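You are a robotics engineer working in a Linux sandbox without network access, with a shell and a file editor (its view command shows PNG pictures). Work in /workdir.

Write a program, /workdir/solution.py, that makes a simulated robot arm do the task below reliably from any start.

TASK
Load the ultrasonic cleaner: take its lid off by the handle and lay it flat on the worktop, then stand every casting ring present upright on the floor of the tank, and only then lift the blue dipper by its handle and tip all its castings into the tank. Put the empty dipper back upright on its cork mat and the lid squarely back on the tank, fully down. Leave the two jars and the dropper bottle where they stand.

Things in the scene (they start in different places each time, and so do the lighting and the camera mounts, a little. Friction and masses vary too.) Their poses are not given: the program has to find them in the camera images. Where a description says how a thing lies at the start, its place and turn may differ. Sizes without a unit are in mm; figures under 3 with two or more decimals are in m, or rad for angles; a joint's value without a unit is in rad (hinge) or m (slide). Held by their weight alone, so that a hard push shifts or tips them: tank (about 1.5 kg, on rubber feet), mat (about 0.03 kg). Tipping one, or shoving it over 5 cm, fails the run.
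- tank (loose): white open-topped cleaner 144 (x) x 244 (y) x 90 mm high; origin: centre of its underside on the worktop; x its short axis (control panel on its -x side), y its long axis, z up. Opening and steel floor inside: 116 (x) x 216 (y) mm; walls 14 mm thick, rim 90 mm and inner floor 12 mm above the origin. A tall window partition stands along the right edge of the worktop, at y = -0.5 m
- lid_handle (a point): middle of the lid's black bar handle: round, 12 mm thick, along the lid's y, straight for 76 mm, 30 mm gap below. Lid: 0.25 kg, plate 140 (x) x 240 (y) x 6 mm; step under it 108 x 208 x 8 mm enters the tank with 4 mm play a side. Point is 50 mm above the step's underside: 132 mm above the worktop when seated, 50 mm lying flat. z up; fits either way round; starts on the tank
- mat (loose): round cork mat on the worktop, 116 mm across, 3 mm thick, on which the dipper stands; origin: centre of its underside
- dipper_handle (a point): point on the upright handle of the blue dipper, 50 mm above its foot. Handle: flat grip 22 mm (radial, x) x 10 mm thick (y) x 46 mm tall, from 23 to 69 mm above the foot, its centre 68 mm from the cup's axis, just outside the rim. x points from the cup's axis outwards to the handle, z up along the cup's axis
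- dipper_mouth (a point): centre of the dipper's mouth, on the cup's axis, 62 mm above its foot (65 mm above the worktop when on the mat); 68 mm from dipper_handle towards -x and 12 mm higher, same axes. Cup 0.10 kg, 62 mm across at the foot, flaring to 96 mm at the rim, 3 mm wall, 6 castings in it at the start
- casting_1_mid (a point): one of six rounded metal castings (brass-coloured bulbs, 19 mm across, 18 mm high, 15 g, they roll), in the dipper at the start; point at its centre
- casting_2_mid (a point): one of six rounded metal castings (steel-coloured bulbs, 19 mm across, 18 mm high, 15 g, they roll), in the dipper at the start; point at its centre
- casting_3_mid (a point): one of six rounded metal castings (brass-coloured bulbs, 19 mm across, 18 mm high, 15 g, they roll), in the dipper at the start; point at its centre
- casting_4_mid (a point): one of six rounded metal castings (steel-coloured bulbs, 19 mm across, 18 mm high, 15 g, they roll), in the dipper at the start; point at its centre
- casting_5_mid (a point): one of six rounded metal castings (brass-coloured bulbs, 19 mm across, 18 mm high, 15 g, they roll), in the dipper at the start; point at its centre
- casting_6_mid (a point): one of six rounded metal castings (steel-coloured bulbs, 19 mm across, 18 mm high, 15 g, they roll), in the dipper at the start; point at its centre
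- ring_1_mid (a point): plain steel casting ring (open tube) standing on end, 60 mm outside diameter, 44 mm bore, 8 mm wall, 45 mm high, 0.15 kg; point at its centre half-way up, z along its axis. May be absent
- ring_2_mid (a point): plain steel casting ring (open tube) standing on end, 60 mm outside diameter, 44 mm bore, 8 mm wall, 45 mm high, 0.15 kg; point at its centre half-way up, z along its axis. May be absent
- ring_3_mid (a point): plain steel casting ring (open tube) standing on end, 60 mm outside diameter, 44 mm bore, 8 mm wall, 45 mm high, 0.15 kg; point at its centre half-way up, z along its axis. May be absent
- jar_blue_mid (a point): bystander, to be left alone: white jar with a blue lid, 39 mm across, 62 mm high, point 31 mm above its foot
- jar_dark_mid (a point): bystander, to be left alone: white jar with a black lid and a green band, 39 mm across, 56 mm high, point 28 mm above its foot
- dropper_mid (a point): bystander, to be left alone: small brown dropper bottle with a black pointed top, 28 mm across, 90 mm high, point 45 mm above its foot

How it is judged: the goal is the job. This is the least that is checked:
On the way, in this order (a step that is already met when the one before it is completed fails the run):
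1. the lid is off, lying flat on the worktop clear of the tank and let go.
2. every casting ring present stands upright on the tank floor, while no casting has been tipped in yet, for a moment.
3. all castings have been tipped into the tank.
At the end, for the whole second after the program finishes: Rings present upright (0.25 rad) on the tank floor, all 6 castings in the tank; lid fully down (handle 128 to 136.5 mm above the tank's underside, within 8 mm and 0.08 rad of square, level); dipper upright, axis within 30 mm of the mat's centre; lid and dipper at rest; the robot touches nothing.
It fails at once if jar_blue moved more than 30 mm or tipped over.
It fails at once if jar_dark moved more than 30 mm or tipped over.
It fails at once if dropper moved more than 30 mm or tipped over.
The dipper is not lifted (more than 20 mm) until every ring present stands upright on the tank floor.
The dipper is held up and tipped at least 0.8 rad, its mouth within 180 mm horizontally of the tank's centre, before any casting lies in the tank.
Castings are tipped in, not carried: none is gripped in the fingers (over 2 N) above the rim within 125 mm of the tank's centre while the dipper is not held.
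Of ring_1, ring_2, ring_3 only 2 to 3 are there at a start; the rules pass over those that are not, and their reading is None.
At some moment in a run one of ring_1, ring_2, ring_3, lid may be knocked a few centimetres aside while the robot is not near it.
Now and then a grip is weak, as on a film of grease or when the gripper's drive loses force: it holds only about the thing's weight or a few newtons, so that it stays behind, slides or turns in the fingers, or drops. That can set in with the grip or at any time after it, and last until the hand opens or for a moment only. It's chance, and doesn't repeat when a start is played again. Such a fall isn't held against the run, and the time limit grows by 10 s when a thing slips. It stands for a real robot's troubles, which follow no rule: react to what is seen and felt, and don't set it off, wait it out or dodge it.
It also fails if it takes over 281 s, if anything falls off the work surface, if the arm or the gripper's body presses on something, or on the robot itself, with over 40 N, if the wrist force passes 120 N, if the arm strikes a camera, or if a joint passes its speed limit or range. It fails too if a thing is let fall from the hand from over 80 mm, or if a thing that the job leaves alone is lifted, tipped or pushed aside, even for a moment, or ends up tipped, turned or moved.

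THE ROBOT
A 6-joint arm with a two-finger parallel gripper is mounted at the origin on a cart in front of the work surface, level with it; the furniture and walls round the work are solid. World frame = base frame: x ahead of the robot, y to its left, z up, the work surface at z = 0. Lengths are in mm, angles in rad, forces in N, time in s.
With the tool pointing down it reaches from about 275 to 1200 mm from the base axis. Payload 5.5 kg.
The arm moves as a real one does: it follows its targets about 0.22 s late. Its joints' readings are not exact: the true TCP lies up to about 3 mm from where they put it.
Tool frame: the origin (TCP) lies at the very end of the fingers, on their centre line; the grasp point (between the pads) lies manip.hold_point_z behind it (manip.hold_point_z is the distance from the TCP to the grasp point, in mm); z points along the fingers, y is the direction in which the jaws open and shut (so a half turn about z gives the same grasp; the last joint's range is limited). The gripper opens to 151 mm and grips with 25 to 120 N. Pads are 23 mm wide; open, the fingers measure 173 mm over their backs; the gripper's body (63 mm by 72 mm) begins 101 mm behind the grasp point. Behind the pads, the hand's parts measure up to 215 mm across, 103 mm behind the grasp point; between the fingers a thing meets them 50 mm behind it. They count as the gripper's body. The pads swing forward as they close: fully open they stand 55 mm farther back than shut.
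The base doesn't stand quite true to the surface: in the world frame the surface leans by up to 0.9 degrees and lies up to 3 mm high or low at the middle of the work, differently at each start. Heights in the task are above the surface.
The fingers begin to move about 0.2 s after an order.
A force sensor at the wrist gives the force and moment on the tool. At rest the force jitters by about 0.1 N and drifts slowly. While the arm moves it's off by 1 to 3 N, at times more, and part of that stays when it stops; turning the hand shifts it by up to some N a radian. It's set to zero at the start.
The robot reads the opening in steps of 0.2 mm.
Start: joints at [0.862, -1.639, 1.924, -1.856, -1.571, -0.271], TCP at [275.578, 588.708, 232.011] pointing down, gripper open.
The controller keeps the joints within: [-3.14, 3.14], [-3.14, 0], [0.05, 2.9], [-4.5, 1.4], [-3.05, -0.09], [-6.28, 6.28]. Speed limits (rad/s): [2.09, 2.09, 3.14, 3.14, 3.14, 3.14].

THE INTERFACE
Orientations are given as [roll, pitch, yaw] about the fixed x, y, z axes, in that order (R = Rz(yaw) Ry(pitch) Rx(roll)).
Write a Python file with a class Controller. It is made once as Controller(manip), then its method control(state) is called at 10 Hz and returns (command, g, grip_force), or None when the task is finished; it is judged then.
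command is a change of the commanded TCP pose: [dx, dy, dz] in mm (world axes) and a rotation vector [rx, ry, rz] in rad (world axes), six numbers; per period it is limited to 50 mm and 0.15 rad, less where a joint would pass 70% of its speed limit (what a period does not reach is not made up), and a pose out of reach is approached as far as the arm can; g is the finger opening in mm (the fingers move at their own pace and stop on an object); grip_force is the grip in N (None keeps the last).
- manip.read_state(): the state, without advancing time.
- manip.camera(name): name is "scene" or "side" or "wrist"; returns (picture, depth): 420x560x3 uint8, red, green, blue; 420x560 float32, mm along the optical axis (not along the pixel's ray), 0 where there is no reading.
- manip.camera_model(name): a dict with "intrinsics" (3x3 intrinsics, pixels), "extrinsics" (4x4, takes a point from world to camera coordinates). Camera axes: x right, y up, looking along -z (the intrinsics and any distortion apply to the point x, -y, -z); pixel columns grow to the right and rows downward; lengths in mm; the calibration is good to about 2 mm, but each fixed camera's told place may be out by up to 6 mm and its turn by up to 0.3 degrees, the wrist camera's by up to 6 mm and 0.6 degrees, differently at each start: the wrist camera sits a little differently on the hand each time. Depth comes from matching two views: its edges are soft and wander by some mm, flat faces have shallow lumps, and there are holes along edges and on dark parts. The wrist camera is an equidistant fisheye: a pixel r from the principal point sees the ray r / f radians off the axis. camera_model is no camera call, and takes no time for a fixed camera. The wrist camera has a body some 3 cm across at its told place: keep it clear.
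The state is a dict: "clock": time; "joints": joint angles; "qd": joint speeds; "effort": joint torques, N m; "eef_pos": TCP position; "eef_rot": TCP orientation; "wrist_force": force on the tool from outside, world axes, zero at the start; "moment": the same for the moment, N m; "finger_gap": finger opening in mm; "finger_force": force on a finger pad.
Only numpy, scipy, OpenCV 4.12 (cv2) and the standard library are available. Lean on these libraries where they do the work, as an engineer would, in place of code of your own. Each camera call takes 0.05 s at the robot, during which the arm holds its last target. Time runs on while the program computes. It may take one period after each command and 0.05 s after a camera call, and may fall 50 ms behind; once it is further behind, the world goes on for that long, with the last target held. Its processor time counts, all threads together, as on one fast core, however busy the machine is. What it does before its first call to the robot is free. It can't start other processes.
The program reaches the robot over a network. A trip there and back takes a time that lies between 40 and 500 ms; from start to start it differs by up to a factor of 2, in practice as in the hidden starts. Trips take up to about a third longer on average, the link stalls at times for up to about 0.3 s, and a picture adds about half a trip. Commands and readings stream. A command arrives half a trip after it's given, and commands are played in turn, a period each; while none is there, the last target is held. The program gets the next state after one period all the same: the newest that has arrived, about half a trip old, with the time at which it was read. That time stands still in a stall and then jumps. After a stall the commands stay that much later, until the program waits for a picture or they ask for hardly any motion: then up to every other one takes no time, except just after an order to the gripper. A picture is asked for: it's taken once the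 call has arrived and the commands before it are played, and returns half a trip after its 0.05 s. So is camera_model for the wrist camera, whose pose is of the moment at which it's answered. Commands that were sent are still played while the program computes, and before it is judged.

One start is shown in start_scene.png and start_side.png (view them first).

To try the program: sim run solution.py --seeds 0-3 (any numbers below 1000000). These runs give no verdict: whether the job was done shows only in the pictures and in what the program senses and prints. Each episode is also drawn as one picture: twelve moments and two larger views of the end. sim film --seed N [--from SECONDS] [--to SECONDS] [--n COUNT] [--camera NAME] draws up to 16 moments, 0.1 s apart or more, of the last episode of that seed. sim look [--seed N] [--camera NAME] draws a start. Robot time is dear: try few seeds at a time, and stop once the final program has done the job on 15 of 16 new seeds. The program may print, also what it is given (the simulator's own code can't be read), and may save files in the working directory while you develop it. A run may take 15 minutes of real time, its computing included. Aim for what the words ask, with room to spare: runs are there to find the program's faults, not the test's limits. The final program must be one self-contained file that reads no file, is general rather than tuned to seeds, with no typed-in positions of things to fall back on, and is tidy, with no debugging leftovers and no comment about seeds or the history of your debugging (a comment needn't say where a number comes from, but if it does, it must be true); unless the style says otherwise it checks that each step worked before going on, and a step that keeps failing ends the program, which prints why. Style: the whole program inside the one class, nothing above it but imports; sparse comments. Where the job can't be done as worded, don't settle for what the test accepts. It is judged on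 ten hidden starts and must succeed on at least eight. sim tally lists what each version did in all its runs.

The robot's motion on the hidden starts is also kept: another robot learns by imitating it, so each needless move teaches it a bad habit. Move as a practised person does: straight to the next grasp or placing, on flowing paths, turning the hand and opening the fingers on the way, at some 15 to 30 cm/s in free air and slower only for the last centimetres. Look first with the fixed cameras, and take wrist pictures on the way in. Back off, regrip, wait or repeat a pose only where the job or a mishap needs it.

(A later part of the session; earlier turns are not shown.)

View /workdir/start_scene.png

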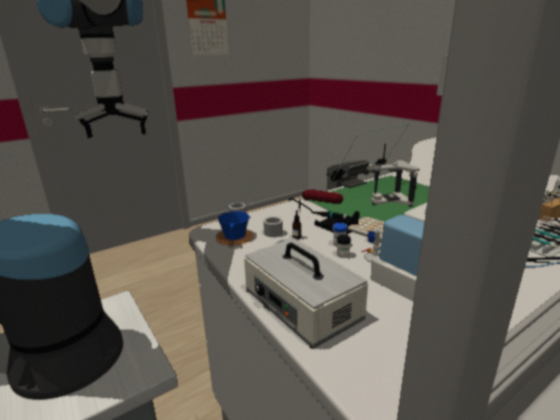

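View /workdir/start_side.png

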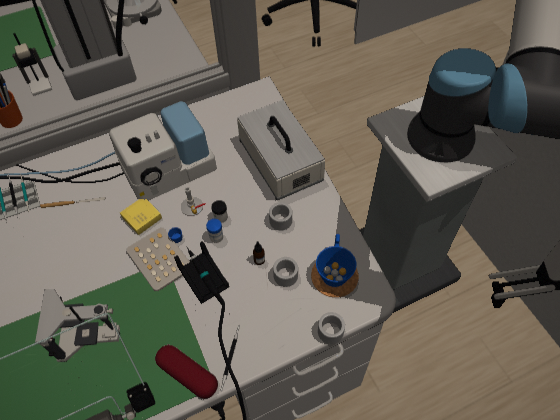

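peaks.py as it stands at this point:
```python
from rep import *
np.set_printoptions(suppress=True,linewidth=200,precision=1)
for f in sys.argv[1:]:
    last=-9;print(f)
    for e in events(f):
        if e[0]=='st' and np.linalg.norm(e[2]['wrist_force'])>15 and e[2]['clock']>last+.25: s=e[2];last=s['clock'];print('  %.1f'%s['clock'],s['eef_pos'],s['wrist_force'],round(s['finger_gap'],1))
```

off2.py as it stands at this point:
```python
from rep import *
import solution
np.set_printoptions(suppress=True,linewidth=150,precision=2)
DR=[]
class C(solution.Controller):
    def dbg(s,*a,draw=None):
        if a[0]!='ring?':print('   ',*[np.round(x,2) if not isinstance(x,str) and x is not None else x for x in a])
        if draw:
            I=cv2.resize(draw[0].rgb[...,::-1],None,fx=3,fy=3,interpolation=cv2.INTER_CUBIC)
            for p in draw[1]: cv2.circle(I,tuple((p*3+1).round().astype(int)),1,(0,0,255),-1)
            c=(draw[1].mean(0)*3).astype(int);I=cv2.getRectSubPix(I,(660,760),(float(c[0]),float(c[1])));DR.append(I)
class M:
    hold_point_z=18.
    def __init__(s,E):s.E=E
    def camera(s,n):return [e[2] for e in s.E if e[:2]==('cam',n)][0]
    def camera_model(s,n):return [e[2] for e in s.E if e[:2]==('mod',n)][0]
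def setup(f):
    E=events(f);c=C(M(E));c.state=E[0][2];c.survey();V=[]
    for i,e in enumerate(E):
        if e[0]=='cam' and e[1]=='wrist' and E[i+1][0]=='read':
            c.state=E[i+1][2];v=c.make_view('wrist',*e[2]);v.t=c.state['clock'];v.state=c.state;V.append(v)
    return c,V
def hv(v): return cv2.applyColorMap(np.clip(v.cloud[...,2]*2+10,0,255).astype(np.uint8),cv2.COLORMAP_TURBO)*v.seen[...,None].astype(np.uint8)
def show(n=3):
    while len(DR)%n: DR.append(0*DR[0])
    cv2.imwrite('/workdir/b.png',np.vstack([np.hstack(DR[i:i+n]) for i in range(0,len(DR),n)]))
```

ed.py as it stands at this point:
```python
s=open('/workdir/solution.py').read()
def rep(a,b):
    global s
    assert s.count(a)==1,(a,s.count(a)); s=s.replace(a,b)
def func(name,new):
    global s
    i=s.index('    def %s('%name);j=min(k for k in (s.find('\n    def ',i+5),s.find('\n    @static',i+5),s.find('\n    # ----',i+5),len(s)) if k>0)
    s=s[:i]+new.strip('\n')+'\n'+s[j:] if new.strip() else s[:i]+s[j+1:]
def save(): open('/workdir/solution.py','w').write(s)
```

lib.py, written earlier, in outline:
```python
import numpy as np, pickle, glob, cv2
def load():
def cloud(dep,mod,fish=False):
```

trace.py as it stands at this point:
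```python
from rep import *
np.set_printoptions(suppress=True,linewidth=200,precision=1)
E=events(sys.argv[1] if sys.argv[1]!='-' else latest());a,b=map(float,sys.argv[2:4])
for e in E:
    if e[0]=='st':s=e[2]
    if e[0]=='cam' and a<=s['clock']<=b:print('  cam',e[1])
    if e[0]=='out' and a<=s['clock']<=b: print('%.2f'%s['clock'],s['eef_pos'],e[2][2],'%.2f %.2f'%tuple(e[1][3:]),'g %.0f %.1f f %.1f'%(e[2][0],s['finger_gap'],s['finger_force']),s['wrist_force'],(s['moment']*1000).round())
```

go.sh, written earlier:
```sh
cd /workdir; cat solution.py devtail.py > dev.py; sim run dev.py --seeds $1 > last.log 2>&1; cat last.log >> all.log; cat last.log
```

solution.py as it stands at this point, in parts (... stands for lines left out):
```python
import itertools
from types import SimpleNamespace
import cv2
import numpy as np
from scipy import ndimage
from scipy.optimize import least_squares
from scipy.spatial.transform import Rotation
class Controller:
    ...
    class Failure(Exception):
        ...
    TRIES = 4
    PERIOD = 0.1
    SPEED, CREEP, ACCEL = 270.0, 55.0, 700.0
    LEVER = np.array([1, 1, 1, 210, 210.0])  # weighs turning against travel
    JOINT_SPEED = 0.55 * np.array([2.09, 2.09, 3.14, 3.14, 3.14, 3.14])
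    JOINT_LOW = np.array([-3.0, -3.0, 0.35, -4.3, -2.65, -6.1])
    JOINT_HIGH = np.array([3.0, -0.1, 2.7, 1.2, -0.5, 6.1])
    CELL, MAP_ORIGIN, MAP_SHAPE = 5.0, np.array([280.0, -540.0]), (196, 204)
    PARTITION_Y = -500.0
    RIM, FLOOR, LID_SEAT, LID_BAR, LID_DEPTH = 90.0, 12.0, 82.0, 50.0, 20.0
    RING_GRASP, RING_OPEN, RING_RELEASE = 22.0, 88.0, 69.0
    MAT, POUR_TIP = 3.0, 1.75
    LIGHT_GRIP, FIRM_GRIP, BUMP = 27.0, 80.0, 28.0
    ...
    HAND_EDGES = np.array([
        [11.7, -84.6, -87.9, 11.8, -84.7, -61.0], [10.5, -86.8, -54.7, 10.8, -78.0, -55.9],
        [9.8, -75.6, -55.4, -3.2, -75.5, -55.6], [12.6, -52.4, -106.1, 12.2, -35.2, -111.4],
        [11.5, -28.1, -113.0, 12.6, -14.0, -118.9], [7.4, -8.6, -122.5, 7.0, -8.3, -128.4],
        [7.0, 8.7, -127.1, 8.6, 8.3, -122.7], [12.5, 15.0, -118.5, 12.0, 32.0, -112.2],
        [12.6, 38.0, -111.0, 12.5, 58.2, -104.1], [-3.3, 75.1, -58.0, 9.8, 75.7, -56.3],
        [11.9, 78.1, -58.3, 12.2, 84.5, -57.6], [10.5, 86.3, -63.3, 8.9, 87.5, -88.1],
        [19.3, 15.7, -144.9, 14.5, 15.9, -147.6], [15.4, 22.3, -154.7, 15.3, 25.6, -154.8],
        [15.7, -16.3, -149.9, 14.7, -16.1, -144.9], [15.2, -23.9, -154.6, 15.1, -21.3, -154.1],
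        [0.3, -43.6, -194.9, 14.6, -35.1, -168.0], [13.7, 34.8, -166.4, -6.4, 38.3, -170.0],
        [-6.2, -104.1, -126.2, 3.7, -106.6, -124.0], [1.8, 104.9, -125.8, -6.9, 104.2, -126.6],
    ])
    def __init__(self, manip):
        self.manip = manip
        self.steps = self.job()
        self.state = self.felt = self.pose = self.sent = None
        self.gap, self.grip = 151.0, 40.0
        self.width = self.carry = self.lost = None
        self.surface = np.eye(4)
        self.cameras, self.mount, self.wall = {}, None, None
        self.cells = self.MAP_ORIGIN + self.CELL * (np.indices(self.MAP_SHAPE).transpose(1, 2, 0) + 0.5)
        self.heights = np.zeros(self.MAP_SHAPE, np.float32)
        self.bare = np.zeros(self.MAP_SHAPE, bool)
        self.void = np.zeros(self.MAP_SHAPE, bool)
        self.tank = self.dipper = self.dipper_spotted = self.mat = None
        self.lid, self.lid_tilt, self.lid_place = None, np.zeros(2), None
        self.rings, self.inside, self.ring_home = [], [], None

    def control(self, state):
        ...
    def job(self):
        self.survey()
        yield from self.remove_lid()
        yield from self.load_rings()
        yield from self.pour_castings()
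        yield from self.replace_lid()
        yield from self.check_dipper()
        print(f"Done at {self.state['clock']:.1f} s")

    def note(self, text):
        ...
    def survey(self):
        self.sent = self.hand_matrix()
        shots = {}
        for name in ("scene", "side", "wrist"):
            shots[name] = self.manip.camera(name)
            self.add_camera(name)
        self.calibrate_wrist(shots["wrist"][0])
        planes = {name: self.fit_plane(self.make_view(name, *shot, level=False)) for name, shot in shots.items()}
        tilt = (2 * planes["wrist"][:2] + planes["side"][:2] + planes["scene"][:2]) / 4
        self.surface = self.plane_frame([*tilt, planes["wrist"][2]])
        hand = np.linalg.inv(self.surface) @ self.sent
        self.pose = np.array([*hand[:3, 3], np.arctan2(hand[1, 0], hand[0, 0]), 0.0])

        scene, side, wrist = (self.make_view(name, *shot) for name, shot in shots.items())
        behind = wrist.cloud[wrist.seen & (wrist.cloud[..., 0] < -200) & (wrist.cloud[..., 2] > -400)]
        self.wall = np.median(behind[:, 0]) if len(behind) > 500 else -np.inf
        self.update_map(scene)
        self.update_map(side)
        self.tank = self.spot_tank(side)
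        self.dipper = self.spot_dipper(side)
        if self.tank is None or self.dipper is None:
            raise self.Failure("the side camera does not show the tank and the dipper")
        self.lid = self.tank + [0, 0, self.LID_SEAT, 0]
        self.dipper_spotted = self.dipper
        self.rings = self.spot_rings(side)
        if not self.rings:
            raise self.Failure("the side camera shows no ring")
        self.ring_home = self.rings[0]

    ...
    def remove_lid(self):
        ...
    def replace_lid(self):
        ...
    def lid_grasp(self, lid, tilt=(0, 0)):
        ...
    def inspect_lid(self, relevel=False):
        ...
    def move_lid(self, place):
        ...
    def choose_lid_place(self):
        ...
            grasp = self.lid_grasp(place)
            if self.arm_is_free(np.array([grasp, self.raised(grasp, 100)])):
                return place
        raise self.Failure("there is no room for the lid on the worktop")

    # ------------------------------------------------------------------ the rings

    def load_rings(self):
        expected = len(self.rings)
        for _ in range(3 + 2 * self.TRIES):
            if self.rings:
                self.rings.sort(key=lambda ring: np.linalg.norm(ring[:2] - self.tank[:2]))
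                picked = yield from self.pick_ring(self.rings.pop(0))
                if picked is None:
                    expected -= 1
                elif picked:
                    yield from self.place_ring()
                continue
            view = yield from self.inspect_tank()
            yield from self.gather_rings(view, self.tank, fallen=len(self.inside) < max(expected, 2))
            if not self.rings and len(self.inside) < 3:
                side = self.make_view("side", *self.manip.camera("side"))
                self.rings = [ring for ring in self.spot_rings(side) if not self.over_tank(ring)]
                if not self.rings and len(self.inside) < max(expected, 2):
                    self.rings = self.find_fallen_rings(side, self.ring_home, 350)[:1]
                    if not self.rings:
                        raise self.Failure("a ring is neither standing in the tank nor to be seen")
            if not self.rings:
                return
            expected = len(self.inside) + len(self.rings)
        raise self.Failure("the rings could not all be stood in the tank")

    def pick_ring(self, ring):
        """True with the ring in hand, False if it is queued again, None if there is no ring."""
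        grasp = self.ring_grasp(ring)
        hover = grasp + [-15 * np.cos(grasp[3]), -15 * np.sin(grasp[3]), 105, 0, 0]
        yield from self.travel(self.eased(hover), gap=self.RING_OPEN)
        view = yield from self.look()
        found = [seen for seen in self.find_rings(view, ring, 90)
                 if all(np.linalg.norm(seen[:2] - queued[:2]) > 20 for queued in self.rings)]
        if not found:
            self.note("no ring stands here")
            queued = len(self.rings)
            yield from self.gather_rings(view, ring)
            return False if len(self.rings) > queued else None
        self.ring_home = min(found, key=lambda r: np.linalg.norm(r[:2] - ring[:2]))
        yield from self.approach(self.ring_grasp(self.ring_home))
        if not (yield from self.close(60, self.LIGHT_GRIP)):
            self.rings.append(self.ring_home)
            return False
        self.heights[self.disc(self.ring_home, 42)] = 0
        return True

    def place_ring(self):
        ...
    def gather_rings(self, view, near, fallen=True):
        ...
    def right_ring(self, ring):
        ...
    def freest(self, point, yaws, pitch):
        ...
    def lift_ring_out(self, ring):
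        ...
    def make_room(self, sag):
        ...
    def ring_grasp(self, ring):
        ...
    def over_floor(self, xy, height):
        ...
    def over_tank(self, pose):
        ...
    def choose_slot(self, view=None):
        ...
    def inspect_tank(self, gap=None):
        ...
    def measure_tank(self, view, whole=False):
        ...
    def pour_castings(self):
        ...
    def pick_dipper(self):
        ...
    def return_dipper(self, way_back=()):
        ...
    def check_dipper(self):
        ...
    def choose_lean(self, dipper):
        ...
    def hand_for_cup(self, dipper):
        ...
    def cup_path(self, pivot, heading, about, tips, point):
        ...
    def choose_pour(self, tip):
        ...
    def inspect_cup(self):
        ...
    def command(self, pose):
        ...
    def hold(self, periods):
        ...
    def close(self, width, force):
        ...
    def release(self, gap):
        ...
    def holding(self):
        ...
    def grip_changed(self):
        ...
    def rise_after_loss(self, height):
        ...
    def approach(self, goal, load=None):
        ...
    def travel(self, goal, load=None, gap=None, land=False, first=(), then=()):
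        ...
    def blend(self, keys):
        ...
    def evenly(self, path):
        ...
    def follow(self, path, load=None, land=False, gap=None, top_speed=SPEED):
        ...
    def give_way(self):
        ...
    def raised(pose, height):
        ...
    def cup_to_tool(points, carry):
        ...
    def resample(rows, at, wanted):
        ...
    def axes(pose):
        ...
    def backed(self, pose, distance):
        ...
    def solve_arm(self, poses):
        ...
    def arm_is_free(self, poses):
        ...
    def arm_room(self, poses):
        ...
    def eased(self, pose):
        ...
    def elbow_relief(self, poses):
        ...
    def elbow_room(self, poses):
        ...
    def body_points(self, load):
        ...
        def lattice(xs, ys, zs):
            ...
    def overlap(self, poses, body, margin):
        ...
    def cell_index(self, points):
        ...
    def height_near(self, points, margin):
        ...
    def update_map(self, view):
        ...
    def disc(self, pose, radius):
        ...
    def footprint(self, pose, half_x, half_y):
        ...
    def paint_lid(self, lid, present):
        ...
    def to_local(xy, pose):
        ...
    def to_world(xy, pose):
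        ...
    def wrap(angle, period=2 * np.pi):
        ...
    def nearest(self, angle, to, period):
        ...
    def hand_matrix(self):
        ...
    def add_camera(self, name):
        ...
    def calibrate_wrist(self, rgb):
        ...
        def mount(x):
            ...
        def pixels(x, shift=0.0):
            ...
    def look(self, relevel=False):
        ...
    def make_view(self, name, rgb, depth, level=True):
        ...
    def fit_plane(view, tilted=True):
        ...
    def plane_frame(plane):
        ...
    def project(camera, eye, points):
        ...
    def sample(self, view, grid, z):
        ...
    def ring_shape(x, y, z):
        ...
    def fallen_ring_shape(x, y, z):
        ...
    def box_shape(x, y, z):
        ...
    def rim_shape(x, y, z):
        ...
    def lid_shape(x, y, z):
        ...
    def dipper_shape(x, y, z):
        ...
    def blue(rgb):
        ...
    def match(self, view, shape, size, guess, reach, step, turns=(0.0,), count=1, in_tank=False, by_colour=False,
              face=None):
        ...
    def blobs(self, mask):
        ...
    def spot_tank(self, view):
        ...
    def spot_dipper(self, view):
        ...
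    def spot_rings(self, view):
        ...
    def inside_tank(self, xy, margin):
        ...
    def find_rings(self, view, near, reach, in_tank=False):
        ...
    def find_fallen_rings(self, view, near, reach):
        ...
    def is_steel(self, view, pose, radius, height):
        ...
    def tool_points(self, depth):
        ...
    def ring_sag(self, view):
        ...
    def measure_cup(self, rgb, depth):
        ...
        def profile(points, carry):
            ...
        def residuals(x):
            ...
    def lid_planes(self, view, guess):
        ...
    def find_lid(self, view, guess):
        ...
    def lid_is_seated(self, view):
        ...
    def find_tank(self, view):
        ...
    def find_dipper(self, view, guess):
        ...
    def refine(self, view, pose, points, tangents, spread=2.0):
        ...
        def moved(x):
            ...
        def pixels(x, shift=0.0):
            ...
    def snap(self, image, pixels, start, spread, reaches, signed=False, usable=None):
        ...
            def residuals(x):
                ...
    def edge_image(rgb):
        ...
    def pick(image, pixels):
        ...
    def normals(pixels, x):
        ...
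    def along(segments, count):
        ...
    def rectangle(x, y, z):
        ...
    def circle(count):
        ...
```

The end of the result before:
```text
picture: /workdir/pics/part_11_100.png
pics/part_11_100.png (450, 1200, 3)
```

```bash
cd /workdir && export OMP_NUM_THREADS=1 OPENBLAS_NUM_THREADS=1; sh go.sh 102; f=$(ls -t d/run_* | head -1); python3 peaks.py $f; cat > t6.py <<'E'
from off2 import *
import sys
f=sys.argv[1];c,V=setup(f);s=c.make_view('side',*M(events(f)).camera('side'))
middle = np.array([*(c.tank[:2] + c.dipper[:2]) / 2, 0, 0])
I=cv2.resize(s.rgb[...,::-1],None,fx=3,fy=3,interpolation=cv2.INTER_CUBIC)
for _, guess in c.match(s, c.ring_shape, (42, 42, 45), middle, 420, 4.0, count=10):
    m, ring = c.match(s, c.ring_shape, (42, 42, 45), guess, 10, 2.0)[0]
    print(m,ring,c.is_steel(s,ring,26,45))
    if m<10:
        for p in c.project(s.camera,s.eye,ring[:3]+30*c.circle(24)+[0,0,45]): cv2.circle(I,tuple((p*3+1).astype(int)),1,(0,0,255),-1)
cv2.imwrite('a.png',I[200:1150,400:1300])
E
python3 t6.py $f
```

View /workdir/a.png

```text
seed 102: ran (58.37 s, 2.47 s of it while the program computed)
  peaks (forces smoothed over 0.04 s; joint_speed as a share of its limit): {'wrist_N': 12.56, 'joint_speed': 0.43}
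  printed:
    LOG /workdir/d/run_400793_24162.pkl
    30.1 s: no ring stands here
    Done at 56.5 s
seed 102 drawn, picture: /workdir/pics/film_60_102.png
1 run
d/run_400793_24162.pkl
4.975011 [674.34  80.33   0.     0.  ] True
5.1864233 [566.34 364.33   0.     0.  ] True
5.9934387 [646.34 208.33   0.     0.  ] True
10.419133 [ 870.34 -117.67    0.      0.  ] False
11.610026 [768.34  60.33   0.     0.  ] False
11.701655 [884.34  -3.67   0.     0.  ] True
12.767502 [880.34  30.33   0.     0.  ] True
12.7907295 [916.34 278.33   0.     0.  ] False
15.035468 [878.34 356.33   0.     0.  ] False
13.732323 [844.34   8.33   0.     0.  ] True
```

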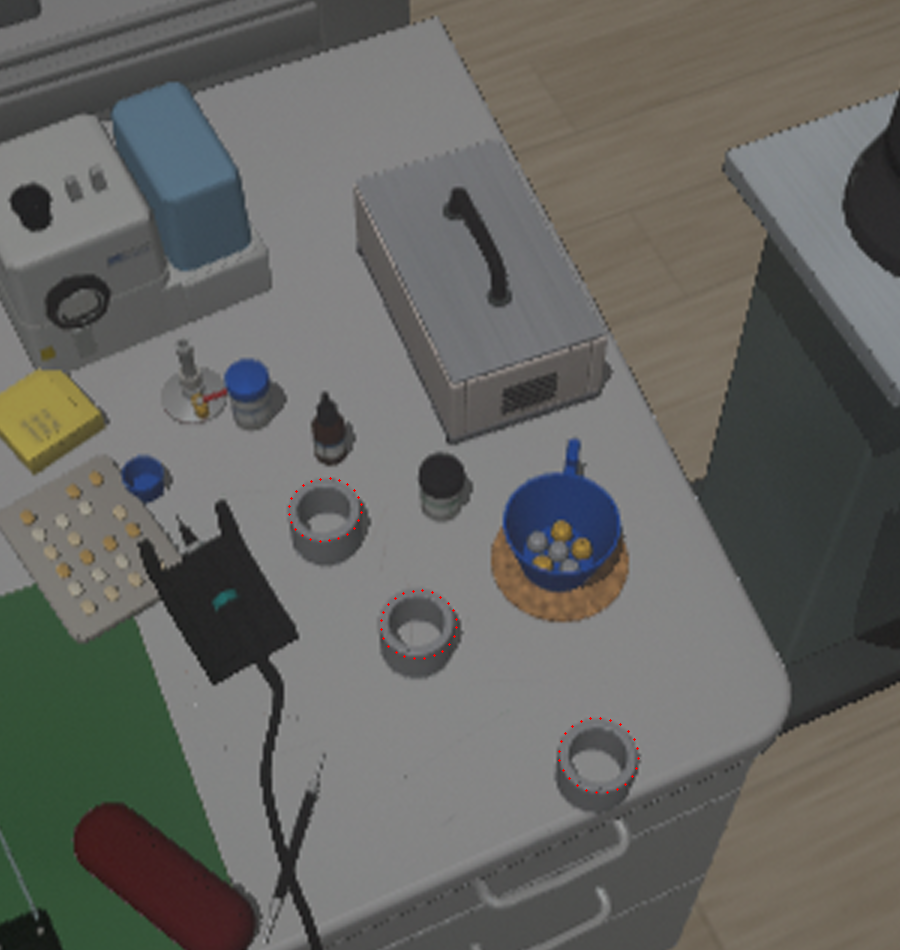

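```bash
cd /workdir && sim tally | tail -5; sim film --seed 102 --from 0 --to 30 --n 16 --camera side
```

```text
version 11, dev.py: 4 runs, on seeds 2,4,8,22; peak wrist force 52 N, highest fall 106 mm, largest shift of a thing to be left alone 14 mm
version 12, dev.py: 3 runs, on seeds 13-14,22; peak wrist force 122 N, highest fall 98 mm, largest shift of a thing to be left alone 0 mm
version 13, dev.py: 1 runs, on seeds 22; peak wrist force 28 N, highest fall 87 mm, largest shift of a thing to be left alone 0 mm
version 14, solution.py as it stands: 4 runs, on seeds 100-103; peak wrist force 37 N, highest fall 748 mm, largest shift of a thing to be left alone 0 mm
version 15, dev.py: 1 runs, on seeds 102; peak wrist force 13 N, highest fall 748 mm, largest shift of a thing to be left alone 0 mm
picture: /workdir/pics/part_12_102.png
```

View /workdir/pics/part_12_102.png

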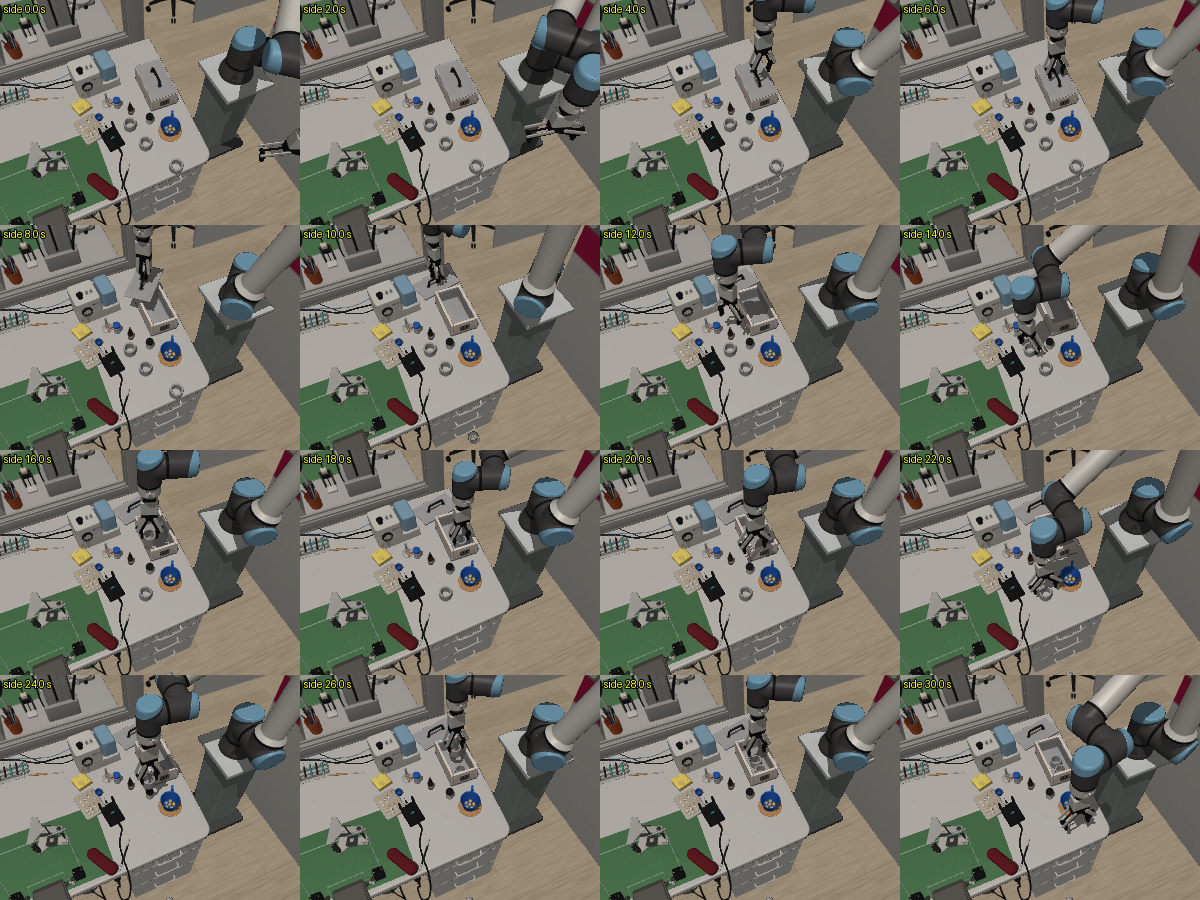

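```bash
cd /workdir && export OMP_NUM_THREADS=1 OPENBLAS_NUM_THREADS=1; python3 - <<'E'
from ed import *
func('load_rings','''
    def load_rings(self):
        for _ in range(3 + 2 * self.TRIES):
            if self.rings:
                self.rings.sort(key=lambda ring: np.linalg.norm(ring[:2] - self.tank[:2]))
                if (yield from self.pick_ring(self.rings.pop(0))):
                    yield from self.place_ring()
                continue
            view = yield from self.inspect_tank()
            missing = len(self.inside) < max(self.ring_count, 2)
            if len(self.inside) < 3:
                yield from self.gather_rings(view, self.tank, fallen=missing)
            if not self.rings and len(self.inside) < 3:
                side = self.make_view("side", *self.manip.camera("side"))
                self.rings = [ring for ring in self.spot_rings(side) if not self.over_tank(ring)]
                if missing and not self.rings:
                    self.rings = self.find_fallen_rings(side, self.ring_home, 350)[:1]
            if not self.rings:
                if missing:
                    raise self.Failure("a ring is neither standing in the tank nor to be seen on the worktop")
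                return
        raise self.Failure("the rings could not all be stood in the tank")
''')
rep('''        """True with the ring in hand, False if it is queued again, None if there is no ring."""
''','''        """True with the ring in hand; otherwise it is queued again if it can be found."""
''')
rep('''            yield from self.gather_rings(view, ring)
            return False if len(self.rings) > queued else None
''','''            yield from self.gather_rings(view, ring)
            if len(self.rings) == queued and np.mean(self.heights[self.disc(ring, 30)] > 25) > 0.4:
                self.ring_count -= 1  # some other thing was taken for a ring
            return False
''')
rep("        self.ring_home = self.rings[0]\n","        self.ring_home, self.ring_count = self.rings[0], len(self.rings)\n")
rep("self.rings, self.inside, self.ring_home = [], [], None","self.rings, self.inside, self.ring_home, self.ring_count = [], [], None, 0")
save()
E
cat > t7.py <<'E'
from off2 import *
import sys
c,V=setup(sys.argv[1]);r=np.array([566,364,0,0]);print(np.mean(c.heights[c.disc(r,30)]>25))
for v in V:
    c.update_map(v);print(round(v.t,1),np.mean(c.heights[c.disc(r,30)]>25))
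from lib import load
class M2:
    hold_point_z=18.
    def __init__(s,d):s.d=d
    def camera(s,n):return s.d[n][0]
    def camera_model(s,n):return s.d[n][2]
T=[];F=[]
for d in load():
    c=solution.Controller(M2(d));c.state=d['st'];c.survey();s=c.make_view('side',*d['side'][0])
    middle = np.array([*(c.tank[:2] + c.dipper[:2]) / 2, 0, 0])
    for _, guess in c.match(s, c.ring_shape, (42, 42, 45), middle, 420, 4.0, count=10):
        m, ring = c.match(s, c.ring_shape, (42, 42, 45), guess, 10, 2.0)[0]
        (T if c.is_steel(s,ring,26,45) else F).append(round(float(m),1))
print([m for m in sorted(T) if 6<m<12]);print([m for m in sorted(F) if m<10.5])
E
python3 t7.py d/run_400793_24162.pkl
```

```text
0.5344827586206896
4.8 0.5344827586206896
12.8 0.0
17.0 0.0
21.1 0.0
25.3 0.0
30.1 0.0
33.4 0.0
35.9 0.0
38.6 0.0
43.0 0.0
50.5 0.0
56.5 0.0
[6.1, 6.2, 6.2, 6.3, 6.3, 6.5, 6.7, 6.7, 6.7, 6.7, 6.8, 6.8, 6.9, 7.1, 7.2, 7.4, 7.4, 7.9, 9.1, 11.5, 11.6]
[9.1, 9.3, 9.3, 9.6, 9.7, 9.7, 9.7, 9.8, 9.8, 9.9, 10.0, 10.0, 10.0, 10.0, 10.1, 10.1, 10.1, 10.1, 10.3, 10.3, 10.3, 10.3]
```

```bash
cd /workdir && export OMP_NUM_THREADS=1 OPENBLAS_NUM_THREADS=1; sed -i 's/self.disc(ring, 30)\] > 25) > 0.4:/self.disc(ring, 30)] > 25) > 0.25:/' solution.py; cat > t8.py <<'E'
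from lib import *
import solution
from scipy import ndimage
class M2:
    hold_point_z=18.
    def __init__(s,d):s.d=d
    def camera(s,n):return s.d[n][0]
    def camera_model(s,n):return s.d[n][2]
o=[]
for d in load():
    c=solution.Controller(M2(d));c.state=d['st'];c.survey();p=c.choose_lid_place()
    v=ndimage.binary_opening(c.void,np.ones((2,2)))
    o.append(int(np.linalg.norm(c.cells[v]-p[:2],axis=1).min()))
print(o)
E
python3 t8.py; sed -n 215,262p solution.py
```

```text
[121, 105, 537, 125, 130, 145, 128, 85, 555, 126, 131, 115, 140, 571, 571, 522, 125, 591, 553, 118, 110, 138, 156, 566, 145, 574, 114, 168]
    # ------------------------------------------------------------------ the rings

    def load_rings(self):
        for _ in range(3 + 2 * self.TRIES):
            if self.rings:
                self.rings.sort(key=lambda ring: np.linalg.norm(ring[:2] - self.tank[:2]))
                if (yield from self.pick_ring(self.rings.pop(0))):
                    yield from self.place_ring()
                continue
            view = yield from self.inspect_tank()
            missing = len(self.inside) < max(self.ring_count, 2)
            if len(self.inside) < 3:
                yield from self.gather_rings(view, self.tank, fallen=missing)
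            if not self.rings and len(self.inside) < 3:
                side = self.make_view("side", *self.manip.camera("side"))
                self.rings = [ring for ring in self.spot_rings(side) if not self.over_tank(ring)]
                if missing and not self.rings:
                    self.rings = self.find_fallen_rings(side, self.ring_home, 350)[:1]
            if not self.rings:
                if missing:
                    raise self.Failure("a ring is neither standing in the tank nor to be seen on the worktop")
                return
        raise self.Failure("the rings could not all be stood in the tank")

    def pick_ring(self, ring):
        """True with the ring in hand; otherwise it is queued again if it can be found."""
        grasp = self.ring_grasp(ring)
        hover = grasp + [-15 * np.cos(grasp[3]), -15 * np.sin(grasp[3]), 105, 0, 0]
        yield from self.travel(self.eased(hover), gap=self.RING_OPEN)
        view = yield from self.look()
        found = [seen for seen in self.find_rings(view, ring, 90)
                 if all(np.linalg.norm(seen[:2] - queued[:2]) > 20 for queued in self.rings)]
        if not found:
            self.note("no ring stands here")
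            queued = len(self.rings)
            yield from self.gather_rings(view, ring)
            if len(self.rings) == queued and np.mean(self.heights[self.disc(ring, 30)] > 25) > 0.25:
                self.ring_count -= 1  # some other thing was taken for a ring
            return False
        self.ring_home = min(found, key=lambda r: np.linalg.norm(r[:2] - ring[:2]))
        yield from self.approach(self.ring_grasp(self.ring_home))
        if not (yield from self.close(60, self.LIGHT_GRIP)):
            self.rings.append(self.ring_home)
            return False
        self.heights[self.disc(self.ring_home, 42)] = 0
        return True

    def place_ring(self):
```

```bash
cd /workdir && sim run solution.py --seeds 104-107 2>&1 | tee -a final.log; sim tally | tail -1
```

```text
seed 104: ran (56.22 s, 2.62 s of it while the program computed)
  peaks (forces smoothed over 0.04 s; joint_speed as a share of its limit): {'wrist_N': 13.86, 'joint_speed': 0.43}
  printed:
    Done at 54.4 s
seed 105: ran (76.56 s, 2.83 s of it while the program computed)
  peaks (forces smoothed over 0.04 s; joint_speed as a share of its limit): {'wrist_N': 11.99, 'joint_speed': 0.47}
  printed:
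    17.4 s: a ring slipped out
    Done at 74.6 s
seed 106: ran (55.01 s, 2.55 s of it while the program computed)
  peaks (forces smoothed over 0.04 s; joint_speed as a share of its limit): {'wrist_N': 71.96, 'joint_speed': 0.43}
  printed:
    Done at 53.1 s
seed 107: ran (65.75 s, 3.01 s of it while the program computed)
  peaks (forces smoothed over 0.04 s; joint_speed as a share of its limit): {'wrist_N': 11.25, 'joint_speed': 0.39}
  printed:
    7.1 s: the lid slipped out
    Done at 63.8 s
seed 104 drawn, picture: /workdir/pics/film_64_104.png
seed 105 drawn, picture: /workdir/pics/film_64_105.png
seed 106 drawn, picture: /workdir/pics/film_64_106.png
seed 107 drawn, picture: /workdir/pics/film_64_107.png
4 run
version 16, solution.py as it stands: 4 runs, on seeds 104-107; peak wrist force 72 N, highest fall 106 mm, largest shift of a thing to be left alone 0 mm
```

View /workdir/pics/film_64_106.png

```bash
cd /workdir && export OMP_NUM_THREADS=1 OPENBLAS_NUM_THREADS=1; cat peaks.py; sh go.sh 106; f=$(ls -t d/run_* | head -1); python3 peaks.py $f
```

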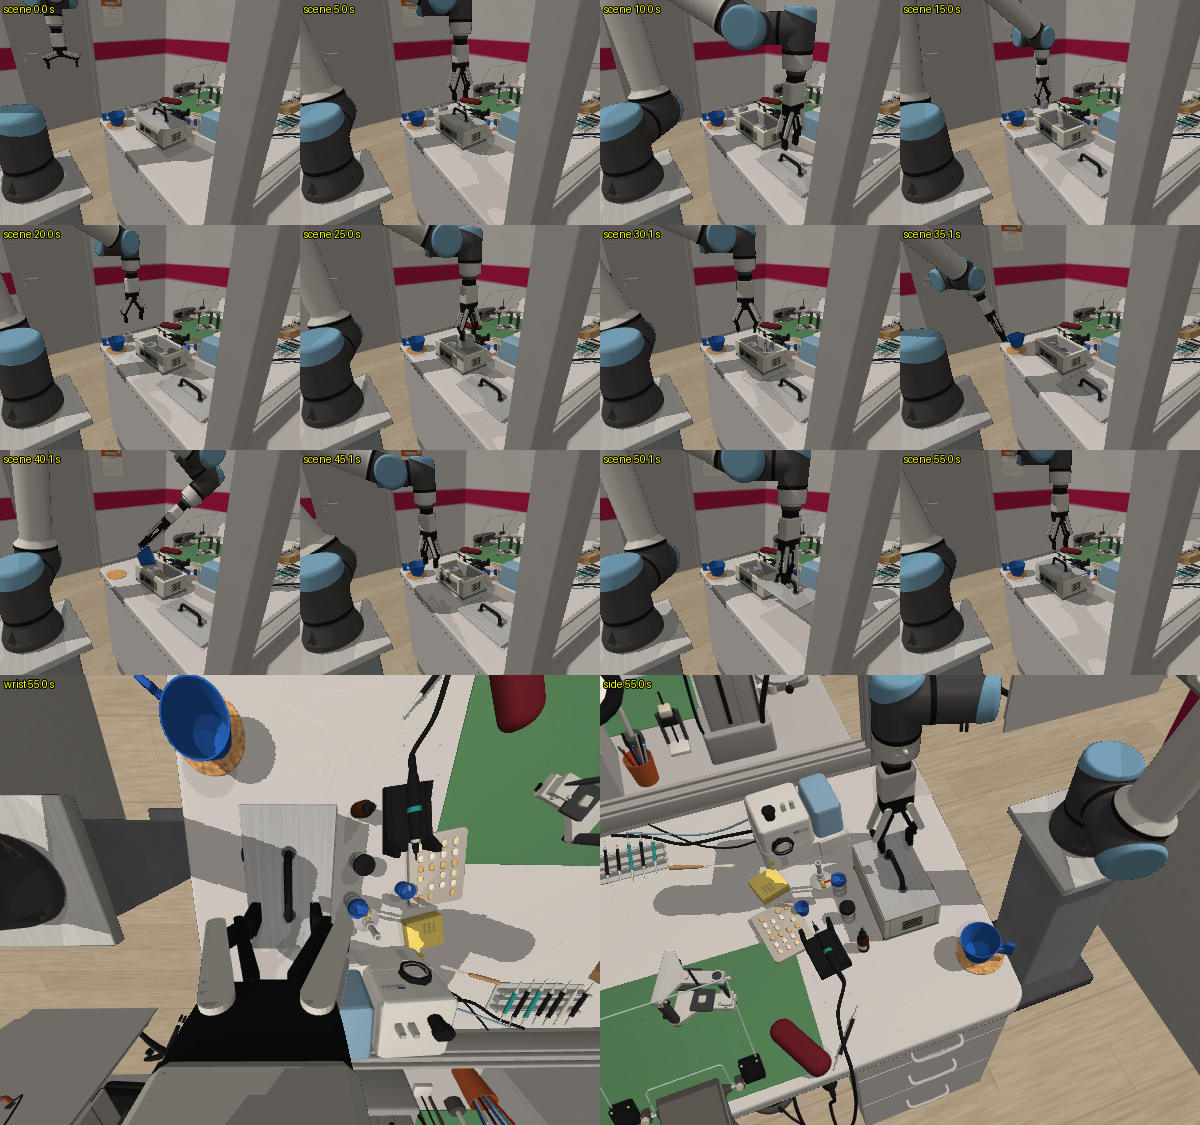

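```text
from rep import *
np.set_printoptions(suppress=True,linewidth=200,precision=1)
for f in sys.argv[1:]:
    last=-9;print(f)
    for e in events(f):
        if e[0]=='st' and np.linalg.norm(e[2]['wrist_force'])>15 and e[2]['clock']>last+.25: s=e[2];last=s['clock'];print('  %.1f'%s['clock'],s['eef_pos'],s['wrist_force'],round(s['finger_gap'],1))
seed 106: ran (55.06 s, 2.68 s of it while the program computed)
  peaks (forces smoothed over 0.04 s; joint_speed as a share of its limit): {'wrist_N': 14.9, 'joint_speed': 0.43}
  printed:
    LOG /workdir/d/run_408424_24604.pkl
    Done at 53.1 s
seed 106 drawn, picture: /workdir/pics/film_65_106.png
1 run
d/run_408424_24604.pkl
  14.4 [652.5 301.9  23.2] [-5.6 -1.4 18.2] 58.0
```

```bash
cd /workdir && export OMP_NUM_THREADS=1 OPENBLAS_NUM_THREADS=1; sed 's/>15/>8/' peaks.py > pk2.py; python3 pk2.py $(ls -t d/run_* | head -9); python3 trace.py d/run_408424_24604.pkl 13.4 14.8; python3 trace.py d/run_408424_24604.pkl 32.8 35;  python3 trace.py d/run_408424_24604.pkl 42.3 44.3
```

```text
d/run_408424_24604.pkl
  14.4 [652.5 301.9  23.2] [-5.6 -1.4 18.2] 58.0
  22.2 [548.7 315.5  22.5] [-1.1  0.   9.1] 58.6
  34.0 [389.1 279.7  35.9] [-3.5 -0.2  7.4] 6.7
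  49.0 [ 493.1 -269.2   25.1] [-2.6  2.2  8.9] 10.2
d/run_400793_24162.pkl
  14.4 [678.8  89.2  21.7] [-3.4  0.3 11.7] 59.1
  22.7 [649.8 215.9  22.8] [-3.6 -0.5 11.7] 58.0
  37.7 [475.7 139.2  37.2] [-4.4 -1.6  9.3] 6.7
d/run_401225_23692.pkl
  14.8 [644.1 187.4  20.5] [-2.9 -0.4 10.9] 58.6
  22.5 [543.8 222.2  20.9] [-4.  -0.4 12.6] 58.0
  31.0 [562.9 377.3  20. ] [-3.5 -1.6 11.5] 58.9
  31.3 [563.  377.4  19.9] [-2.6 -1.3 10.7] 58.9
  35.0 [572.6 -71.3 101.1] [ 1.4  8.7 14.9] 58.8
  35.3 [571.  -63.3  56.3] [1.  7.9 1. ] 57.6
  41.9 [579.9 -59.5  55.2] [-4.2  1.4 18.2] 42.0
  50.2 [561.5 387.3  19.5] [-3.2 -2.3 13. ] 58.2
  56.5 [559.5 380.4  20.1] [-3.5 -1.7 12.1] 59.3
  67.7 [348.8 262.1  35.8] [-3.  -1.3 11.1] 6.9
  83.5 [ 488.3 -281.9   31.3] [-2.   2.   8.2] 10.0
d/run_409492_23515.pkl
  14.8 [660.2 162.2  20.8] [-2.8 -0.4 10.8] 58.2
  23.3 [667.5 253.6  21. ] [-1.8 -0.6  8.3] 59.1
  23.6 [667.7 253.7  21. ] [-2.4 -0.5 10.9] 59.1
  46.4 [476.3 293.3  55.9] [-4.9  0.1 15.4] 5.8
  46.7 [468.7 294.1  43.9] [-4.1  0.4 12.2] 5.8
  52.8 [ 483.1 -323.5   28.2] [-2.3  0.3 10.7] 11.1
  57.3 [ 484.  -323.4   28.6] [-1.2  2.   8. ] 10.2
d/run_409058_23515.pkl
  17.8 [585.4 153.2  22.4] [-3.8 -0.  11.3] 58.0
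  18.1 [585.5 153.2  22.4] [-4.3 -0.1 13.9] 58.0
  27.1 [526.1 224.9  21.4] [-3.5 -0.1 17.5] 58.2
  37.2 [585.9 382.6  20.9] [-2.6 -1.1 10.8] 58.4
  49.8 [342.3 244.7  34.2] [-5.8 -0.7 12.4] 6.9
d/run_401225_23514.pkl
  6.8 [569.1   1.9 111.5] [-6.   1.5 16.5] 10.2
  14.0 [ 487.8 -282.6   30.9] [-3.3  3.6 16.3] 10.0
  19.1 [644.3 187.3  20.3] [-4.  -0.6 12.1] 57.6
  26.6 [543.8 222.3  20.9] [-3.9 -0.7 12.7] 58.0
  35.3 [562.7 377.1  20. ] [-3.1 -1.5 10.8] 58.9
  39.4 [572.4 -72.8 106.8] [-1.   6.8 14.4] 58.8
  39.8 [571.5 -62.9  57.3] [-0.3  9.5  1.9] 57.6
  43.8 [580.8 -60.1  45.8] [-25.2   6.9  63. ] 72.0
d/run_412923_23286.pkl
  17.0 [478.3 182.8  22.7] [-1.9 -0.  10. ] 58.4
  25.4 [553.5 234.5  21.7] [-2.6 -0.4 10.1] 59.3
  37.2 [376.7 304.2  36.6] [-4.4  0.   8.9] 7.5
  42.4 [376.2 303.9  36.7] [-4.1 -0.5  8.7] 6.9
d/run_407920_23286.pkl
  7.1 [ 513.3 -182.4  108.9] [-3.   0.1  8.9] 11.1
  16.8 [547.2  46.9  21.6] [-0.8  3.9 27.1] 58.0
  17.1 [547.8  46.7  21.8] [-3.1  0.7 12.5] 57.4
  25.6 [600.4  82.5  48.9] [-4.   1.1 15.5] 86.0
  26.0 [601.   82.9  23.4] [-1.5 -4.8  7.6] 85.4
  26.4 [600.9  83.1  21.2] [-3.2  2.7 16.8] 58.0
  33.3 [607.8  88.5  22.4] [-3.9  0.6 12.6] 58.8
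  42.0 [495.1 164.4  23. ] [-3.5  0.1 12. ] 57.4
  46.5 [ 507.4 -242.7   34.7] [-5.   2.7 21.3] 57.0
  53.9 [465.2 292.8  38.7] [-3.9 -1.   7.7] 6.5
  71.0 [1050.2  -82.5   28.2] [-4.6 -5.9  3.2] 12.5
d/run_410856_23287.pkl
  14.6 [504.4 158.3  28.3] [ 1.4 -0.7 20.6] 59.3
  14.9 [505.1 158.3  28.6] [-0.7 -0.   8.6] 58.8
  26.4 [653.9 294.5  25.9] [-3.4 -0.7 14.1] 59.1
  53.5 [ 477.9 -308.    37. ] [-5.5  4.4 19.8] 10.2
13.43 [652.2 288.4 112.8] [652.2 300.9  45.9] 1.56 0.00 g 88 87.9 f 0.0 [-0.9  0.7  1.7] [-71.  44.  11.]
13.53 [652.3 292.   97.9] [652.3 301.5  36.1] 1.56 0.00 g 88 87.9 f 0.0 [ 0.4 -0.2  1.1] [-48.  33.  -0.]
13.62 [652.5 295.5  80.3] [652.4 301.7  30.7] 1.56 0.00 g 88 87.9 f 0.0 [-0.5  0.5 -0.5] [-15.  34.  -1.]
13.72 [652.5 298.1  64.5] [652.4 301.8  25.6] 1.56 0.00 g 88 87.9 f 0.0 [-0.9  0.2 -0.6] [-23.  32.  -8.]
13.82 [652.3 299.9  49.5] [652.5 301.9  22.7] 1.56 0.00 g 88 87.9 f 0.0 [ 0.6  0.6 -1.2] [-25.  40.   2.]
13.93 [652.3 300.9  39.8] [652.5 301.9  22.7] 1.56 0.00 g 0 87.9 f 0.0 [ 0.4  0.6 -0.2] [-31.  41.  -5.]
14.03 [652.4 301.4  32.7] [652.5 301.9  22.7] 1.56 0.00 g 0 87.9 f 0.0 [-0.1 -0.1 -0.1] [-29.  32. -14.]
14.12 [652.3 301.7  27.7] [652.5 301.9  22.7] 1.56 0.00 g 0 87.9 f 0.0 [ 0.4 -0.3 -0.2] [-43.  33.   3.]
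14.22 [652.4 301.8  24.9] [652.5 301.9  22.7] 1.56 0.00 g 0 87.4 f 0.0 [-0.3 -0.5 -0.3] [-52.  42.   5.]
14.32 [652.4 301.8  23.6] [652.5 301.9  22.7] 1.56 0.00 g 0 72.4 f 0.0 [ 0.1 -0.  -0.3] [-48.  26. -13.]
14.43 [652.5 301.9  23.2] [652.4 301.8  25.8] 1.56 0.00 g 0 58.0 f 25.5 [-5.6 -1.4 18.2] [-493. 2157.   11.]
14.51 [652.9 302.   23.5] [652.4 301.7  31.9] 1.56 0.00 g 0 58.0 f 28.7 [-3.6 -1.  10.9] [-317. 1477.   23.]
14.62 [652.9 302.   23.5] [651.9 300.6  43.4] 1.56 0.00 g 0 58.0 f 28.3 [-1.  -0.2  5.1] [-59. 495.  15.]
14.72 [652.3 301.8  24.1] [650.4 296.6  61.1] 1.56 0.00 g 0 57.8 f 28.9 [-0.3 -0.  -2.6] [-60.  74.  -8.]
32.83 [390.6 275.1 112.6] [388.7 278.8  66.9] -0.61 0.29 g 42 42.0 f 0.0 [ 0.9 -0.3  1.3] [ -9. 113.   4.]
32.93 [390.4 275.8 105. ] [388.7 279.2  54.8] -0.61 0.34 g 42 42.0 f 0.0 [ 1.  -1.6  1.5] [ 56. 183.   7.]
33.03 [390.3 276.7  93.9] [388.7 279.4  46.7] -0.61 0.37 g 42 42.0 f 0.0 [ 0.7 -1.1  0.6] [186. 334.  17.]
33.13 [390.  277.5  80.3] [388.8 279.5  42.2] -0.61 0.39 g 42 42.0 f 0.0 [-0.2 -1.1  0.7] [381. 601.  19.]
33.23 [389.6 278.2  68.1] [388.8 279.6  37.9] -0.61 0.40 g 42 42.0 f 0.0 [-0.2 -0.3 -0.6] [522. 815.  16.]
33.33 [389.1 278.9  56.4] [388.8 279.6  35.4] -0.61 0.41 g 42 42.0 f 0.0 [-0.2 -0.2  0.1] [607. 970.  21.]
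33.43 [388.9 279.2  48.8] [388.8 279.6  35.4] -0.61 0.41 g 0 42.0 f 0.0 [-0.6  0.4 -0.3] [ 639. 1026.    9.]
33.52 [388.9 279.5  43.7] [388.8 279.6  35.4] -0.61 0.41 g 0 42.0 f 0.0 [ 0.6 -0.2 -0.3] [ 667. 1058.   15.]
33.63 [388.8 279.5  39.3] [388.8 279.6  35.4] -0.61 0.41 g 0 42.0 f 0.0 [ 0.1  0.3 -0.2] [ 694. 1103.   23.]
33.73 [388.7 279.6  37.1] [388.8 279.6  35.4] -0.61 0.41 g 0 41.5 f 0.0 [0.2 0.1 0.3] [ 693. 1096.   28.]
33.83 [388.8 279.6  36.2] [388.8 279.6  35.4] -0.61 0.41 g 0 27.6 f 0.0 [ 0.2 -0.3  0.3] [ 699. 1096.    6.]
33.93 [388.8 279.6  35.7] [388.8 279.6  35.4] -0.61 0.41 g 0 10.4 f 0.0 [-0.  -0.3  0.3] [ 685. 1094.   21.]
34.03 [389.1 279.7  35.9] [388.8 279.6  38.2] -0.61 0.41 g 0 6.7 f 80.3 [-3.5 -0.2  7.4] [ -96. 1311. -354.]
34.13 [389.1 279.8  35.8] [388.7 279.5  46.4] -0.61 0.41 g 0 6.7 f 80.4 [-3.4 -0.2  7.8] [-109. 1271. -363.]
34.23 [389.1 279.7  35.9] [388.6 279.3  54.6] -0.61 0.41 g 0 6.7 f 80.0 [-0.2 -0.8  3.5] [  20.  793. -201.]
34.33 [388.7 279.6  36.9] [388.6 279.3  57.4] -0.61 0.41 g 0 6.7 f 80.2 [-0.1 -0.  -2.4] [ 978. 1525.   24.]
34.43 [388.5 279.4  40.8] [388.6 279.3  57.4] -0.61 0.41 g 0 6.7 f 80.2 [ 0.2 -0.2 -2.3] [ 916. 1442.   29.]
34.53 [388.6 279.4  46.8] [388.6 279.3  57.4] -0.61 0.41 g 0 6.7 f 80.3 [ 0.4 -0.2 -1.7] [ 884. 1380.   28.]
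34.63 [388.6 279.4  51.9] [388.6 279.3  57.4] -0.61 0.41 g 0 6.7 f 80.3 [ 0.2  0.1 -0.9] [ 887. 1365.   23.]
  cam wrist
34.73 [388.6 279.4  54.9] [388.6 279.1  59.7] -0.61 0.40 g 0 6.7 f 80.3 [ 0.2 -0.3 -1.4] [ 893. 1386.   28.]
42.35 [390.  276.5  53.1] [388.8 279.6  36.1] -0.61 0.41 g 42 6.5 f 81.6 [-0.7  0.4 -1. ] [ 740. 1095.   41.]
42.42 [389.3 277.8  47.9] [388.8 279.6  36.1] -0.61 0.41 g 42 6.5 f 81.6 [-0.1  0.6 -1.1] [ 758. 1152.   16.]
42.42 [389.3 277.8  47.9] [388.8 279.6  36.1] -0.61 0.41 g 42 6.5 f 81.6 [-0.1  0.6 -1.1] [ 758. 1152.   16.]
42.42 [389.3 277.8  47.9] [388.8 279.6  36.1] -0.61 0.41 g 42 6.5 f 81.6 [-0.1  0.6 -1.1] [ 758. 1152.   16.]
42.77 [388.6 279.5  37. ] [388.8 279.6  38.2] -0.61 0.40 g 42 11.7 f 0.0 [-0.4 -0.   0.2] [ 689. 1112.   27.]
42.87 [388.8 279.6  36.5] [388.8 279.5  44.2] -0.61 0.36 g 42 27.6 f 0.0 [ 0.2 -0.2  0.5] [ 695. 1075.   26.]
42.97 [388.8 279.6  36.3] [388.6 279.3  54.6] -0.61 0.30 g 42 41.7 f 0.0 [ 0.1 -0.2  0.4] [ 679. 1092.   25.]
43.07 [388.8 279.6  36.2] [388.5 279.1  69.9] -0.61 0.21 g 42 42.0 f 0.0 [ 0.1 -0.3  0.4] [ 682. 1067.   16.]
43.16 [388.7 279.6  36.3] [388.3 278.8  88.6] -0.61 0.13 g 42 42.0 f 0.0 [-0.  -0.2  0.2] [ 713. 1115.   37.]
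43.27 [388.6 279.5  37.8] [388.5 276.8 104.6] -0.61 0.07 g 42 42.0 f 0.0 [-0.5 -0.4 -0.6] [ 736. 1133.    5.]
43.36 [388.5 279.4  41.2] [389.4 271.2 115.7] -0.58 0.03 g 42 42.0 f 0.0 [-0.5  0.1 -1.1] [ 711. 1113.    8.]
43.47 [388.5 279.2  48.8] [391.  262.  122.6] -0.55 0.00 g 42 42.0 f 0.0 [-0.5 -0.2 -1.1] [638. 994.  14.]
43.57 [388.7 279.   59.9] [393.5 248.6 125.5] -0.49 -0.01 g 42 42.0 f 0.0 [-0.5  0.5 -0.7] [493. 780.  25.]
43.67 [389.1 278.4  74.7] [397.  230.2 125. ] -0.42 -0.01 g 42 42.0 f 0.0 [ 1.  -0.9  1. ] [332. 481.   8.]
43.76 [389.5 277.   89. ] [400.8 210.2 124.2] -0.34 -0.02 g 42 42.0 f 0.0 [ 0.7 -0.2  1.1] [248. 294.  19.]
43.87 [390.1 272.8 103.7] [404.5 190.2 123.4] -0.26 -0.02 g 42 42.0 f 0.0 [-0.1 -0.1  1.2] [140. 165.  12.]
43.97 [391.2 265.7 113.7] [408.3 170.2 122.5] -0.18 -0.02 g 42 42.0 f 0.0 [1.4 0.8 1.8] [85. 72.  3.]
44.07 [393.2 254.8 120. ] [412.1 150.2 121.7] -0.10 -0.01 g 42 42.0 f 0.0 [0.9 0.5 1.4] [ 59.  34. -10.]
44.17 [395.9 240.1 122.8] [415.9 130.3 120.9] -0.03 -0.00 g 42 42.0 f 0.0 [0.4 0.5 0.1] [27.  2.  9.]
44.27 [399.2 222.7 123.6] [419.6 110.4 120.1] 0.05 0.01 g 42 42.0 f 0.0 [ 1.2 -0.1 -0.2] [-11. -16.   3.]
```

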